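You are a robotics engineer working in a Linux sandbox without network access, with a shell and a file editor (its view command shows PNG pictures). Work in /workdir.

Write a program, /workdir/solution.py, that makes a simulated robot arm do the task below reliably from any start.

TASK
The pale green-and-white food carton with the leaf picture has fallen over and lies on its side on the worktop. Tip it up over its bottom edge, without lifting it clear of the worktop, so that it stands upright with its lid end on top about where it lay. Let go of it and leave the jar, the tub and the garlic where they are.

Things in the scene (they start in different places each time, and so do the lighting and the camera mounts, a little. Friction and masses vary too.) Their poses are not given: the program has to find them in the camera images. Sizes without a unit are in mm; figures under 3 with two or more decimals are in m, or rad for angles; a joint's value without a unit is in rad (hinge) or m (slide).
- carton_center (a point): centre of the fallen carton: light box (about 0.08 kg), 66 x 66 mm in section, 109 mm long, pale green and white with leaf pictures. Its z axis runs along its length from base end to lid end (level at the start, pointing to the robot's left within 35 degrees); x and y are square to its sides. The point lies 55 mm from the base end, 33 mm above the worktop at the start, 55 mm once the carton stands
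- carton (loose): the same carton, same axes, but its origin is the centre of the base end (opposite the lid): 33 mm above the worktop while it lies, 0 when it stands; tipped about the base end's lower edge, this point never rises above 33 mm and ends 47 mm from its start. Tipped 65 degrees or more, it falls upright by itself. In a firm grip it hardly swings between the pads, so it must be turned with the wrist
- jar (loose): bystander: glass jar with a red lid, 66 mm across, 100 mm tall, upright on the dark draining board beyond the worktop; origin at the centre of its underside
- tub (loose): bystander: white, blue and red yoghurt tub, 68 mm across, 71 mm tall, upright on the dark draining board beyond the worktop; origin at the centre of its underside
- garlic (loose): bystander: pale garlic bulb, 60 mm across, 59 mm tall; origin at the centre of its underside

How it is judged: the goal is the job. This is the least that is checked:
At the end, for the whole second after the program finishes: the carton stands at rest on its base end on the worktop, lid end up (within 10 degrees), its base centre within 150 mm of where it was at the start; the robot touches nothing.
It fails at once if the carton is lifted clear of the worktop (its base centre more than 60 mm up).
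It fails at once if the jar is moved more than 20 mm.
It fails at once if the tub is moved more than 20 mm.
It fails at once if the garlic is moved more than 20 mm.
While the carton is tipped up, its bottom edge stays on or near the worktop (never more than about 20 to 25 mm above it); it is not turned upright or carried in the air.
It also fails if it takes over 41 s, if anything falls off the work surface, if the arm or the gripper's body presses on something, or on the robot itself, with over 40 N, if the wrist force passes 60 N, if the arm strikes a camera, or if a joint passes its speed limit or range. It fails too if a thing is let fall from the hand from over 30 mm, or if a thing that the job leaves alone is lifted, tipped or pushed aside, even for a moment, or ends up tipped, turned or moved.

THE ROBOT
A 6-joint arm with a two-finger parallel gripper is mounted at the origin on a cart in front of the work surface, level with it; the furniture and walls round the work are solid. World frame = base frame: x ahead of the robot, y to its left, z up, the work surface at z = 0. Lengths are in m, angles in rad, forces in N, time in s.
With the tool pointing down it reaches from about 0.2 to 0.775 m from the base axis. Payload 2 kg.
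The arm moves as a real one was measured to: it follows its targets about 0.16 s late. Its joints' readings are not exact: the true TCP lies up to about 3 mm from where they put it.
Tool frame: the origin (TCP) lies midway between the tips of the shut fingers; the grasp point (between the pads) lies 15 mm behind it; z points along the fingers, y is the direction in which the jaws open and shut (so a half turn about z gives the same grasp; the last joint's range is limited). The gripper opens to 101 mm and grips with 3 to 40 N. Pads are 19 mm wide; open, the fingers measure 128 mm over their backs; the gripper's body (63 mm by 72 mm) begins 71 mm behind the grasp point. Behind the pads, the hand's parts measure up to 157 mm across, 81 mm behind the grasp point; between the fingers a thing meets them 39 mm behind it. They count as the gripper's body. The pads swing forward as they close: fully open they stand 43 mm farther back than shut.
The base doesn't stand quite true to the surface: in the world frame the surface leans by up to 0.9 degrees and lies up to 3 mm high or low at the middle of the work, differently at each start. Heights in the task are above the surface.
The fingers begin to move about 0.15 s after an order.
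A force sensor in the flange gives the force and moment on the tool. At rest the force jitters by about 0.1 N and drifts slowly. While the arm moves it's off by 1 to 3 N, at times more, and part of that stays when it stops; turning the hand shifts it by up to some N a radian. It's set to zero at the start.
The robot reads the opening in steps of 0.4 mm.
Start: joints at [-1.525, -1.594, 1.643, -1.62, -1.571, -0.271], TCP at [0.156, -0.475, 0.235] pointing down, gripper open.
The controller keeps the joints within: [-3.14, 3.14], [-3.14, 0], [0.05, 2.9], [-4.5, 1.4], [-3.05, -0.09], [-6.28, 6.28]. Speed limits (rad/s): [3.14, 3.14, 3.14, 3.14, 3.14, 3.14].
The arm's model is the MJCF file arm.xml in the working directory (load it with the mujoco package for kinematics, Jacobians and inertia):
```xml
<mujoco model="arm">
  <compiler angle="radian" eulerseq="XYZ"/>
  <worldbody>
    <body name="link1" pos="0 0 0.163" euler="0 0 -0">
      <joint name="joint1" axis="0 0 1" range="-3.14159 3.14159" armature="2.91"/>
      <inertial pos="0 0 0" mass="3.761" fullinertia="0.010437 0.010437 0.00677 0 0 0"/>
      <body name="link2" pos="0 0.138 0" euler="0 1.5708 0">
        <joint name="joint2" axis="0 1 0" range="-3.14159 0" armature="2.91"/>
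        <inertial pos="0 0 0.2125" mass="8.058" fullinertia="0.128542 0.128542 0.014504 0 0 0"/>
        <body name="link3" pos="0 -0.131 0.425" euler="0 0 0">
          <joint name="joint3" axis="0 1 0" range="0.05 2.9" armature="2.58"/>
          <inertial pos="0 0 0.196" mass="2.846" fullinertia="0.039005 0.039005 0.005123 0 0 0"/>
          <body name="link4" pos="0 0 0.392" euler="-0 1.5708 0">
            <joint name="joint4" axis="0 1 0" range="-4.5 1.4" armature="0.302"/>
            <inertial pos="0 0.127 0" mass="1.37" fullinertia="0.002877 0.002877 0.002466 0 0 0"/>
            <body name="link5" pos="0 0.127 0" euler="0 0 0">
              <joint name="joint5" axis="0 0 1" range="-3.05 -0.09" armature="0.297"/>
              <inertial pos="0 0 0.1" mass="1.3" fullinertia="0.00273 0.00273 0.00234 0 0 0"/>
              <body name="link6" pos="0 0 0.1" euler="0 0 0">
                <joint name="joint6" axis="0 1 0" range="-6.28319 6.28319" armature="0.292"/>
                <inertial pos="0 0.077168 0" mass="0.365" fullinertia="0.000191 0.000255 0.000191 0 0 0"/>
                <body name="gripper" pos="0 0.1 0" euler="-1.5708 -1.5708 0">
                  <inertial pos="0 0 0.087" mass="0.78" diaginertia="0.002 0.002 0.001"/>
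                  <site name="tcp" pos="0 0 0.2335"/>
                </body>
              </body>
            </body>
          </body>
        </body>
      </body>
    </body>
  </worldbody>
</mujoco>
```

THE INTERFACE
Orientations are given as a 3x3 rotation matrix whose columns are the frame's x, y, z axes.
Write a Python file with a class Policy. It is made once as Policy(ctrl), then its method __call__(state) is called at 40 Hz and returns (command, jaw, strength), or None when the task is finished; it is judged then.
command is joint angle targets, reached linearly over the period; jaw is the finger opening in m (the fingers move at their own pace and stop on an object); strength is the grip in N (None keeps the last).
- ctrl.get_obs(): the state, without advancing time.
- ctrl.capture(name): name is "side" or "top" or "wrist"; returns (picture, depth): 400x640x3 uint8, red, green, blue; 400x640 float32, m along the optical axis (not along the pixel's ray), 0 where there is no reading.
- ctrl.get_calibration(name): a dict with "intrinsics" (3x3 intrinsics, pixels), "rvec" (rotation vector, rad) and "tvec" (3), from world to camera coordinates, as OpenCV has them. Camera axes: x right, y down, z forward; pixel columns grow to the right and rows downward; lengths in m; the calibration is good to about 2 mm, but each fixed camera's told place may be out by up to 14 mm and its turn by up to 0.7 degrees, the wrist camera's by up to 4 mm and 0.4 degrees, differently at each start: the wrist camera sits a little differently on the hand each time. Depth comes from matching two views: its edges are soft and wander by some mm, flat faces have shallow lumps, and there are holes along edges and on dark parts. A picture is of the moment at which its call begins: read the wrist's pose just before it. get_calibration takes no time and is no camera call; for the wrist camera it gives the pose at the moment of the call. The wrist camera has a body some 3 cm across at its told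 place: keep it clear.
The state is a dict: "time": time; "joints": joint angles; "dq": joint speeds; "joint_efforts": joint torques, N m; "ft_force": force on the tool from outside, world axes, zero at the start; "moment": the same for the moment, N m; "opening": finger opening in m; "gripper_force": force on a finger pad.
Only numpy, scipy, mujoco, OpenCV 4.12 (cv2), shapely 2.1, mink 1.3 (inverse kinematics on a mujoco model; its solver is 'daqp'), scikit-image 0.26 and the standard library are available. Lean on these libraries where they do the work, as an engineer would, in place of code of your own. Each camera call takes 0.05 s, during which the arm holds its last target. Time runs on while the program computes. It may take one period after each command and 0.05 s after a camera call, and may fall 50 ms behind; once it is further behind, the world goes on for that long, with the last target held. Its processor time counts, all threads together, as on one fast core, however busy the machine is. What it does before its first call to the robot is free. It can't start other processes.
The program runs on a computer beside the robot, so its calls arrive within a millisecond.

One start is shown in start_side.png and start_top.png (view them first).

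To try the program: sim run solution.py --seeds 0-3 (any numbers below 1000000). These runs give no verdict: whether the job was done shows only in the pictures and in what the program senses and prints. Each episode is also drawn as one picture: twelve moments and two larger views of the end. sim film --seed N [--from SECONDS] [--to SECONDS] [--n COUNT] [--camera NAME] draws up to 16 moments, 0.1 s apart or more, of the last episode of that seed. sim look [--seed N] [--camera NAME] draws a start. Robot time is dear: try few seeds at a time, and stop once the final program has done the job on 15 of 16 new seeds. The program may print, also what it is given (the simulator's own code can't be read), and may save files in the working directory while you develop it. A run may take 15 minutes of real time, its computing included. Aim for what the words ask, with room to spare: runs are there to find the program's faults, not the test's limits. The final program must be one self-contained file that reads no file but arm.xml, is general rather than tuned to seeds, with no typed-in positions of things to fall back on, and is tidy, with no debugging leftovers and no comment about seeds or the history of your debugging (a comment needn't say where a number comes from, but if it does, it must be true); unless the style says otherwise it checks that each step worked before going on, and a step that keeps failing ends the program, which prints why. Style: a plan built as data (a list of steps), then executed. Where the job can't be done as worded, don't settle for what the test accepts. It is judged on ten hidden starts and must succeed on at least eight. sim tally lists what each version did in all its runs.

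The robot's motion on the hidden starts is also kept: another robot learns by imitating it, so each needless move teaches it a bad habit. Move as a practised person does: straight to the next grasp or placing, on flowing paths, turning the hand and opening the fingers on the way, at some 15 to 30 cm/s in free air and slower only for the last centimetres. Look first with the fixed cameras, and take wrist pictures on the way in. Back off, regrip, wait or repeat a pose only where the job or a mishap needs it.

View /workdir/start_side.png

View /workdir/start_top.png

```bash
cd /workdir; ls -la; cat arm.xml | head -5; sim --help; sim run --help; sim look --help; sim film --help; nproc
```

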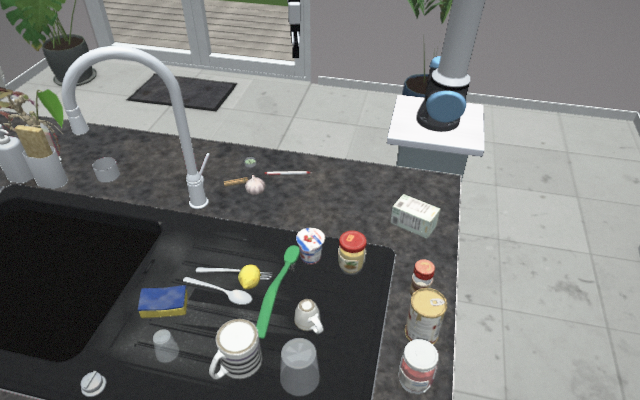

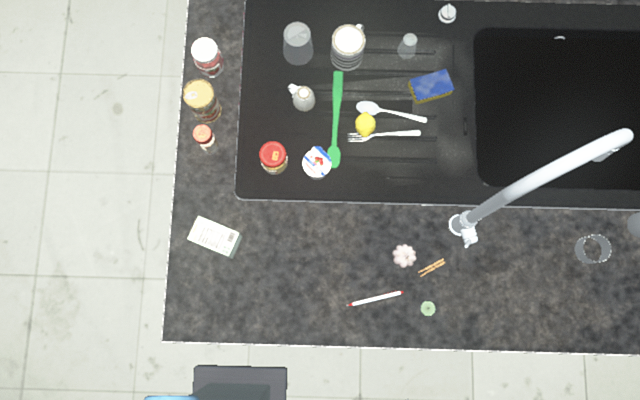

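```text
total 780
drwxr-xr-x  3 agent agent   4096 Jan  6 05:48 .
drwxr-xr-x 23 root  root    4096 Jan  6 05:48 ..
-rw-r--r--  1 agent agent   1909 Jan  1  1970 arm.xml
drwxr-xr-x  2 agent agent   4096 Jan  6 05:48 pics
-rw-r--r--  1 agent agent 410143 Jan  1  1970 start_side.png
-rw-r--r--  1 agent agent 366483 Jan  1  1970 start_top.png
<mujoco model="arm">
  <compiler angle="radian" eulerseq="XYZ"/>
  <worldbody>
    <body name="link1" pos="0 0 0.163" euler="0 0 -0">
      <joint name="joint1" axis="0 0 1" range="-3.14159 3.14159" armature="2.91"/>
usage: sim [-h] {run,look,film,tally} ...

positional arguments:
  {run,look,film,tally}

options:
  -h, --help            show this help message and exit
usage: sim run [-h] [--seeds SEEDS] [--film] program

positional arguments:
  program

options:
  -h, --help     show this help message and exit
  --seeds SEEDS
  --film
usage: sim look [-h] [--seed SEED] [--camera CAMERA]

options:
  -h, --help       show this help message and exit
  --seed SEED
  --camera CAMERA
usage: sim film [-h] [--seed SEED] [--from START] [--to STOP] [--n N]
                [--camera CAMERA]

options:
  -h, --help       show this help message and exit
  --seed SEED
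  --from START
  --to STOP
  --n N
  --camera CAMERA
4
```

```bash
cd /workdir; mkdir -p data; cat > grab.py <<'E'
import numpy as np, pickle, time, os
class Policy:
    def __init__(s, ctrl):
        d={}
        for n in ['top','side','wrist']:
            d[n]=(ctrl.capture(n), ctrl.get_calibration(n))
        d['obs']=ctrl.get_obs()
        k=len(os.listdir('data'))
        pickle.dump(d,open(f'data/s{k}.pkl','wb'))
        print(d['obs']); print({n:d[n][1] for n in ['top','side','wrist']})
    def __call__(s, st): return None
E
sim run grab.py --seeds 0-7 | head -80; ls data pics
```

```text
seed 0: ran (1.45 s)
  peaks (forces smoothed over 0.04 s; joint_speed as a share of its limit): {'wrist_N': 0.03, 'joint_speed': 0.0}
  printed:
    {'time': 0.15, 'joints': array([-1.525308, -1.5939  ,  1.643412, -1.620288, -1.5708  , -0.271284]), 'dq': array([ 0.00068941, -0.00068865, -0.00096386, -0.00014516,  0.00082299,
           -0.00027957]), 'joint_efforts': array([-1.01991891e-01, -2.10863494e+01, -2.25417219e+01, -2.40193821e+00,
            3.03846433e-03, -1.03521663e-02]), 'ft_force': array([-0.02757947,  0.11414953, -0.10310431]), 'moment': array([ 0.01370516, -0.00572948, -0.00500012]), 'gripper_force': 0.0, 'opening': 0.10071000000000001}
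    {'top': {'intrinsics': array([[541.19321392,   0.        , 315.9551636 ],
           [  0.        , 541.19321392, 211.06089309],
           [  0.        ,   0.        ,   1.        ]]), 'rvec': array([ 2.12412328, -2.13193098,  0.17785222]), 'tvec': array([-0.25741742,  0.64242556,  1.26318992])}, 'side': {'intrinsics': array([[496.95884454,   0.        , 317.74388645],
           [  0.        , 496.95884454, 205.78241447],
           [  0.        ,   0.        ,   1.        ]]), 'rvec': array([ 1.5347769 ,  1.96004557, -0.86439907]), 'tvec': array([ 0.42671369, -0.30902091,  1.74286078])}, 'wrist': {'intrinsics': array([[409.97583946,   0.        , 321.18607335],
           [  0.        , 409.97583946, 204.91192003],
           [  0.        ,   0.        ,   1.        ]]), 'rvec': array([-0.47413831,  2.97275694,  0.63066045]), 'tvec': array([0.01856853, 0.37621125, 0.61396032])}}
seed 1: ran (1.45 s)
  peaks (forces smoothed over 0.04 s; joint_speed as a share of its limit): {'wrist_N': 0.02, 'joint_speed': 0.0}
  printed:
    {'time': 0.15, 'joints': array([-1.525308, -1.5939  ,  1.6434  , -1.620288, -1.570824, -0.271296]), 'dq': array([-0.00063425, -0.00095694, -0.0004618 , -0.00097263, -0.00087515,
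            0.00079421]), 'joint_efforts': array([ 2.66077798e-01, -2.14678086e+01, -2.24920416e+01, -2.38554427e+00,
            3.34871461e-02,  1.90985828e-02]), 'ft_force': array([ 0.11344802, -0.04111932, -0.00731901]), 'moment': array([-0.00383   ,  0.00431071, -0.00512849]), 'gripper_force': 0.0, 'opening': 0.10071000000000001}
    {'top': {'intrinsics': array([[541.19321392,   0.        , 315.9551636 ],
           [  0.        , 541.19321392, 211.06089309],
           [  0.        ,   0.        ,   1.        ]]), 'rvec': array([ 2.13043013, -2.17097908,  0.14875405]), 'tvec': array([-0.25458288,  0.60499236,  1.27138625])}, 'side': {'intrinsics': array([[496.95884454,   0.        , 317.74388645],
           [  0.        , 496.95884454, 205.78241447],
           [  0.        ,   0.        ,   1.        ]]), 'rvec': array([ 1.53671691,  1.96382773, -0.87535439]), 'tvec': array([ 0.43670589, -0.32441187,  1.76777539])}, 'wrist': {'intrinsics': array([[409.97583946,   0.        , 321.18607335],
           [  0.        , 409.97583946, 204.91192003],
           [  0.        ,   0.        ,   1.        ]]), 'rvec': array([-0.47413833,  2.97275694,  0.63066038]), 'tvec': array([0.01856913, 0.37621096, 0.61396179])}}
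seed 2: ran (1.45 s)
  peaks (forces smoothed over 0.04 s; joint_speed as a share of its limit): {'wrist_N': 0.02, 'joint_speed': 0.0}
  printed:
    {'time': 0.15, 'joints': array([-1.525296, -1.593888,  1.6434  , -1.6203  , -1.570812, -0.271296]), 'dq': array([-9.95269620e-04, -4.85504563e-04,  1.06426365e-03, -3.18451250e-04,
            7.28027453e-04,  7.97781616e-05]), 'joint_efforts': array([-2.38548081e-01, -2.10437093e+01, -2.25376152e+01, -2.42030821e+00,
           -4.70422169e-03, -2.13641743e-02]), 'ft_force': array([-0.09108934,  0.00600229,  0.05575964]), 'moment': array([ 0.00194974,  0.00168504, -0.00788935]), 'gripper_force': 0.0, 'opening': 0.10071000000000001}
    {'top': {'intrinsics': array([[541.19321392,   0.        , 315.9551636 ],
           [  0.        , 541.19321392, 211.06089309],
           [  0.        ,   0.        ,   1.        ]]), 'rvec': array([ 2.08742174, -2.15545015,  0.16761581]), 'tvec': array([-0.2496282 ,  0.63655988,  1.29032307])}, 'side': {'intrinsics': array([[496.95884454,   0.        , 317.74388645],
           [  0.        , 496.95884454, 205.78241447],
           [  0.        ,   0.        ,   1.        ]]), 'rvec': array([ 1.57472031,  1.95320175, -0.83324055]), 'tvec': array([ 0.39079824, -0.36348828,  1.77182674])}, 'wrist': {'intrinsics': array([[409.97583946,   0.        , 321.18607335],
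           [  0.        , 409.97583946, 204.91192003],
           [  0.        ,   0.        ,   1.        ]]), 'rvec': array([-0.47413864,  2.97275685,  0.63066041]), 'tvec': array([0.0185719 , 0.37620887, 0.61396206])}}
seed 3: ran (1.45 s)
  peaks (forces smoothed over 0.04 s; joint_speed as a share of its limit): {'wrist_N': 0.02, 'joint_speed': 0.0}
  printed:
    {'time': 0.15, 'joints': array([-1.525296, -1.593888,  1.6434  , -1.6203  , -1.5708  , -0.271308]), 'dq': array([-0.00094565,  0.00047948,  0.00034563,  0.00018455,  0.00167604,
           -0.00077243]), 'joint_efforts': array([-3.88610303e-01, -2.13079530e+01, -2.25138329e+01, -2.41694702e+00,
           -1.60435279e-02,  6.84296810e-03]), 'ft_force': array([ 0.04953497, -0.08078329, -0.14749597]), 'moment': array([-0.00396718, -0.0153941 ,  0.00412682]), 'gripper_force': 0.0, 'opening': 0.10071000000000001}
    {'top': {'intrinsics': array([[541.19321392,   0.        , 315.9551636 ],
           [  0.        , 541.19321392, 211.06089309],
           [  0.        ,   0.        ,   1.        ]]), 'rvec': array([ 2.11694125, -2.14338641,  0.17913549]), 'tvec': array([-0.27017725,  0.62175322,  1.27881918])}, 'side': {'intrinsics': array([[496.95884454,   0.        , 317.74388645],
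           [  0.        , 496.95884454, 205.78241447],
           [  0.        ,   0.        ,   1.        ]]), 'rvec': array([ 1.56022722,  1.98898744, -0.81609071]), 'tvec': array([ 0.40158306, -0.36182772,  1.73965389])}, 'wrist': {'intrinsics': array([[409.97583946,   0.        , 321.18607335],
           [  0.        , 409.97583946, 204.91192003],
           [  0.        ,   0.        ,   1.        ]]), 'rvec': array([-0.47413837,  2.97275691,  0.63066051]), 'tvec': array([0.0185697 , 0.37621048, 0.6139612 ])}}
seed 4: ran (1.45 s)
  peaks (forces smoothed over 0.04 s; joint_speed as a share of its limit): {'wrist_N': 0.03, 'joint_speed': 0.0}
  printed:
    {'time': 0.15, 'joints': array([-1.525284, -1.5939  ,  1.6434  , -1.6203  , -1.5708  , -0.271296]), 'dq': array([1.53804537e-03, 5.90996136e-05, 1.02211581e-03, 9.55706073e-05,
           5.09879544e-04, 5.91843567e-04]), 'joint_efforts': array([ 2.46705666e-01, -2.15463140e+01, -2.24852511e+01, -2.37781212e+00,
            2.58270906e-02,  7.49389635e-03]), 'ft_force': array([ 0.13319736, -0.05567333,  0.16078962]), 'moment': array([ 0.00442397, -0.00032864,  0.00483658]), 'gripper_force': 0.0, 'opening': 0.10071000000000001}
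    {'top': {'intrinsics': array([[541.19321392,   0.        , 315.9551636 ],
           [  0.        , 541.19321392, 211.06089309],
           [  0.        ,   0.        ,   1.        ]]), 'rvec': array([ 2.09728486, -2.17616088,  0.18761513]), 'tvec': array([-0.25231105,  0.64612279,  1.24588709])}, 'side': {'intrinsics': array([[496.95884454,   0.        , 317.74388645],
           [  0.        , 496.95884454, 205.78241447],
           [  0.        ,   0.        ,   1.        ]]), 'rvec': array([ 1.4814898 ,  2.00369666, -0.86022635]), 'tvec': array([ 0.46588479, -0.29470048,  1.75725964])}, 'wrist': {'intrinsics': array([[409.97583946,   0.        , 321.18607335],
           [  0.        , 409.97583946, 204.91192003],
           [  0.        ,   0.        ,   1.        ]]), 'rvec': array([-0.47413827,  2.97275697,  0.63066028]), 'tvec': array([0.01856839, 0.3762116 , 0.61396211])}}
seed 5: ran (1.45 s)
  peaks (forces smoothed over 0.04 s; joint_speed as a share of its limit): {'wrist_N': 0.02, 'joint_speed': 0.0}
  printed:
    {'time': 0.15, 'joints': array([-1.525296, -1.5939  ,  1.6434  , -1.6203  , -1.5708  , -0.27132 ]), 'dq': array([ 3.52811323e-05, -1.00641412e-03,  3.39062696e-04,  1.72829148e-03,
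            1.62310736e-03, -2.90066134e-04]), 'joint_efforts': array([-2.07520712e-01, -2.09235397e+01, -2.25374268e+01, -2.42341434e+00,
           -2.74744792e-03,  2.42574082e-03]), 'ft_force': array([-0.21409554, -0.20617608,  0.11670884]), 'moment': array([-0.00868271, -0.0065189 , -0.00482392]), 'gripper_force': 0.0, 'opening': 0.10071000000000001}
    {'top': {'intrinsics': array([[541.19321392,   0.        , 315.9551636 ],
           [  0.        , 541.19321392, 211.06089309],
           [  0.        ,   0.        ,   1.        ]]), 'rvec': array([ 2.09234965, -2.14870826,  0.18493505]), 'tvec': array([-0.25905288,  0.63420139,  1.2744024 ])}, 'side': {'intrinsics': array([[496.95884454,   0.        , 317.74388645],
           [  0.        , 496.95884454, 205.78241447],
           [  0.        ,   0.        ,   1.        ]]), 'rvec': array([ 1.57443067,  1.92667668, -0.84038588]), 'tvec': array([ 0.37895145, -0.34157059,  1.77661265])}, 'wrist': {'intrinsics': array([[409.97583946,   0.        , 321.18607335],
           [  0.        , 409.97583946, 204.91192003],
           [  0.        ,   0.        ,   1.        ]]), 'rvec': array([-0.47413873,  2.97275684,  0.63066042]), 'tvec': array([0.01857163, 0.37620901, 0.61396115])}}
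seed 6: ran (1.45 s)
  peaks (forces smoothed over 0.04 s; joint_speed as a share of its limit): {'wrist_N': 0.02, 'joint_speed': 0.0}
data:
s0.pkl
s1.pkl
s2.pkl
s3.pkl
s4.pkl
s5.pkl
s6.pkl

pics:
```

```bash
cd /workdir; ls data pics; cat > v.py <<'E'
import numpy as np, pickle, cv2, glob, mujoco
from scipy.spatial.transform import Rotation as Ro
fs=sorted(glob.glob('data/s*.pkl'))
D=[pickle.load(open(f,'rb')) for f in fs]
def cloud(c):
    (im,d),k=c; K=k['intrinsics']; R=cv2.Rodrigues(k['rvec'])[0]
    v,u=np.mgrid[:400,:640]
    P=np.dstack([(u-K[0,2])/K[0,0]*d,(v-K[1,2])/K[1,1]*d,d])
    return (P-k['tvec'])@R
if __name__=='__main__':
  for n in ['top','side','wrist']:
    k=D[0][n][1]; R=cv2.Rodrigues(k['rvec'])[0]; print(n,-R.T@k['tvec'],R)
  m=mujoco.MjModel.from_xml_path('arm.xml'); d=mujoco.MjData(m); d.qpos[:]=D[0]['obs']['joints']; mujoco.mj_kinematics(m,d)
  Rt=d.site_xmat[0].reshape(3,3); print(d.site_xpos,Rt); print('cam in tool',Rt.T@(-R.T@k['tvec']-d.site_xpos[0]),Rt.T@R.T)
  for n in ['top','side']:
    ims=[x[n][0][0] for x in D[:6]]
    cv2.imwrite(f'pics/{n}.png',np.vstack([np.hstack(ims[i:i+2]) for i in (0,2,4)])[...,::-1])
  rows=[]
  for n in ['top','side','wrist']:
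    z=cloud(D[0][n])[...,2]; c=cv2.applyColorMap(np.clip((z+.02)/.14*255,0,255).astype('u1'),cv2.COLORMAP_TURBO); c[D[0][n][0][1]==0]=0
    rows.append(np.hstack([D[0][n][0][0][...,::-1],c]))
  cv2.imwrite('pics/d.png',np.vstack(rows))
E
python3 v.py
```

View /workdir/pics/top.png

View /workdir/pics/side.png

View /workdir/pics/d.png

```text
data:
s0.pkl
s1.pkl
s2.pkl
s3.pkl
s4.pkl
s5.pkl
s6.pkl

pics:
top [ 0.3911909  -0.28128606  1.364844  ] [[-0.01201207 -0.9999169  -0.00467923]
 [-0.98526837  0.01263419 -0.17054797]
 [ 0.17059292  0.00256167 -0.98533826]]
side [ 1.54128802 -0.05053359  0.96977393] [[-0.23443716  0.9720882   0.00915186]
 [ 0.68551997  0.17198627 -0.7074483 ]
 [-0.68927613 -0.15957838 -0.70670585]]
wrist [ 0.20241043 -0.55782846  0.40827066] [[-9.50351484e-01 -3.11178081e-01  5.07912719e-04]
 [-2.84168290e-01  8.68525239e-01  4.06093945e-01]
 [-1.26808669e-01  3.85787650e-01 -9.13831193e-01]]
[[ 0.15576935 -0.47510963  0.23498295]] [[ 3.11538805e-01 -9.50233431e-01 -7.87269568e-06]
 [-9.50233431e-01 -3.11538805e-01  1.43455636e-05]
 [-1.60842844e-05  3.01169888e-06 -1.00000000e+00]]
cam in tool [ 0.09312992 -0.01854927 -0.17328927] [[-3.79558433e-04 -9.13837699e-01 -4.06079446e-01]
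 [ 9.99999801e-01 -5.51882263e-04  3.07261205e-04]
 [-5.04894916e-04 -4.06079248e-01  9.13837726e-01]]
```

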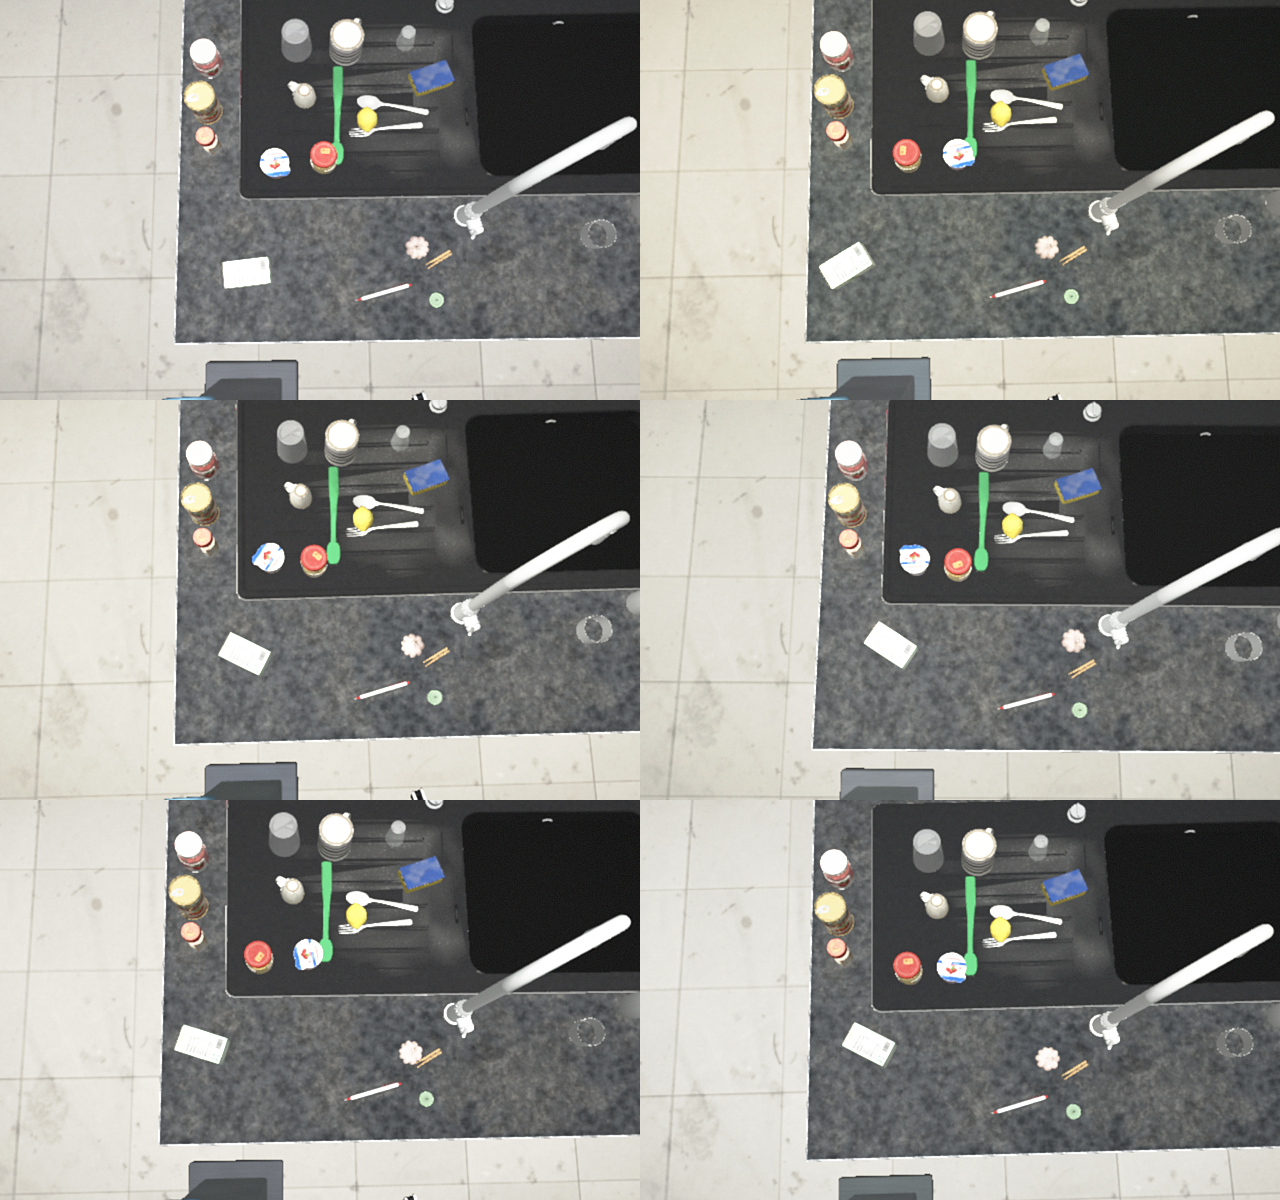

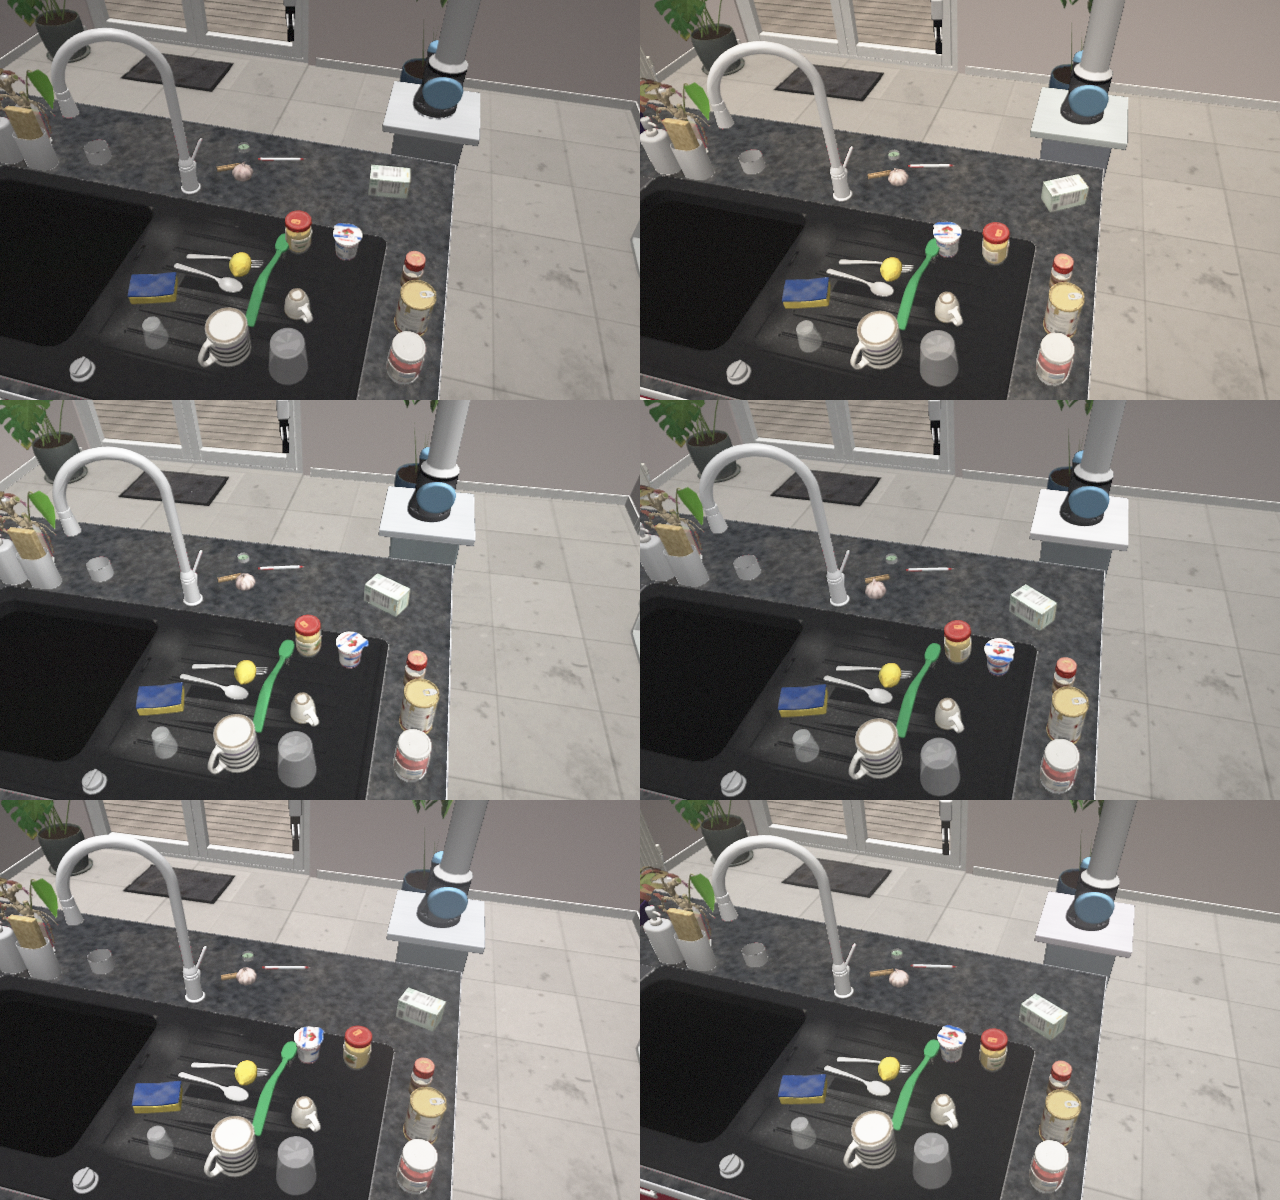

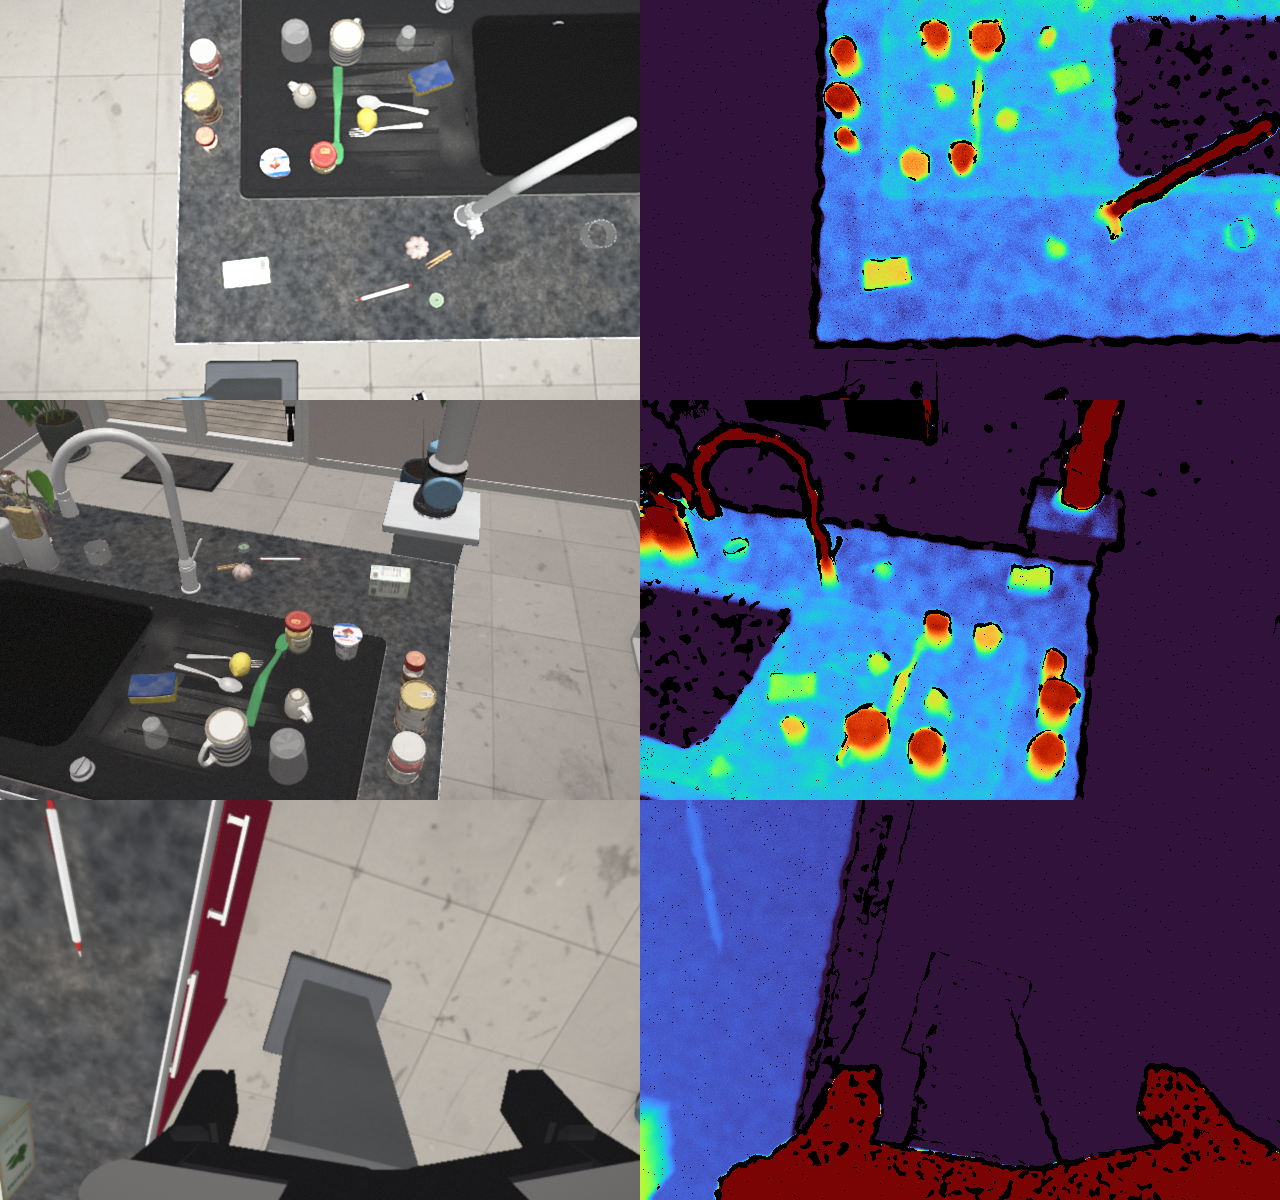

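```bash
cd /workdir; cat > v2.py <<'E'
from v import *
crops=[]
for x in D:
    P=cloud(x['top']); im,d=x['top'][0]
    ok=(d>0); t=ok&(abs(P[...,2])<.025)&(P[...,0]>.3)&(P[...,0]<.55)
    A=np.c_[P[t][:,:2],np.ones(t.sum())]; c=np.linalg.lstsq(A,P[t][:,2],rcond=None)[0]
    h=P[...,2]-P[...,:2]@c[:2]-c[2]
    n,l,st,ce=cv2.connectedComponentsWithStats((ok&(h>.04)).astype('u1'))
    print('plane',c.round(4))
    for i in range(1,n):
        if st[i,4]>150:
            p=P[l==i]; r=cv2.minAreaRect(p[:,:2].astype('f4'))
            if r[0][0]<.75 and r[0][0]>.25: print('  ',np.round(r[0],3),np.round(r[1],3),round(r[2]),np.percentile(h[l==i],[50,90]).round(3),np.median(im[l==i],0))
im=D[2]['side'][0][0][160:230,350:430]; im2=D[1]['side'][0][0][160:230,385:465]
cv2.imwrite('pics/c.png',cv2.resize(np.hstack([im,im2]),None,fx=7,fy=7,interpolation=cv2.INTER_CUBIC)[...,::-1])
E
python3 v2.py
```

View /workdir/pics/c.png

```text
plane [ 0.0204 -0.0042 -0.0089]
   [ 0.651 -0.73 ] [0.076 0.245] 39 [0.416 0.476] [245.  246.  245.5]
   [ 0.749 -0.302] [0.073 0.073] 13 [0.092 0.101] [247. 135. 123.]
   [ 0.74  -0.175] [0.08  0.068] 60 [0.07  0.075] [255. 255. 255.]
   [ 0.47  -0.107] [0.067 0.113] 5 [0.062 0.068] [255. 255. 255.]
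plane [-0.0069  0.0077  0.0041]
   [ 0.705 -0.819] [0.073 0.505] 33 [0.423 0.472] [246. 245. 239.]
   [ 0.744 -0.274] [0.068 0.077] 5 [0.07  0.075] [255. 255. 255.]
   [ 0.739 -0.15 ] [0.072 0.072] 17 [0.1   0.105] [244. 133. 116.]
   [0.473 0.003] [0.066 0.116] 32 [0.062 0.067] [255. 255. 255.]
plane [ 0.0128  0.0139 -0.0023]
   [ 0.71  -0.797] [0.053 0.382] 27 [0.446 0.477] [253. 253. 253.]
   [ 0.596 -0.645] [0.079 0.038] 23 [0.072 0.169] [228.  228.5 225. ]
   [ 0.528 -0.089] [0.12  0.066] 63 [0.062 0.068] [255. 255. 255.]
plane [0.006  0.008  0.0057]
   [ 0.683 -0.811] [0.072 0.422] 27 [0.403 0.472] [248. 249. 247.]
   [ 0.559 -0.1  ] [0.114 0.066] 54 [0.06  0.066] [255. 255. 255.]
plane [ 0.021   0.0106 -0.0068]
   [ 0.715 -0.843] [0.074 0.505] 32 [0.401 0.473] [251. 252. 251.]
   [ 0.746 -0.152] [0.077 0.065] 52 [0.096 0.103] [239. 125. 113.]
   [ 0.627 -1.073] [0.05  0.033] 2 [0.063 0.082] [132. 134. 131.]
   [ 0.534 -0.019] [0.114 0.066] 72 [0.061 0.066] [255. 255. 254.]
plane [-0.0049 -0.0009 -0.0103]
   [ 0.643 -0.727] [0.077 0.274] 36 [0.407 0.476] [251. 252. 250.]
   [ 0.749 -0.27 ] [0.079 0.076] 60 [0.068 0.074] [255. 250. 252.]
   [ 0.568 -0.058] [0.119 0.065] 62 [0.063 0.068] [254. 255. 254.]
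plane [ 0.0093  0.0122 -0.0046]
   [ 0.723 -0.837] [0.072 0.53 ] 35 [0.425 0.472] [252. 252. 250.]
   [ 0.743 -0.263] [0.075 0.063] 22 [0.095 0.103] [232. 121. 111.]
   [ 0.741 -0.169] [0.073 0.069] 88 [0.067 0.073] [255. 254. 254.]
   [ 0.549 -0.03 ] [0.118 0.067] 75 [0.06  0.066] [254. 255. 254.]
```

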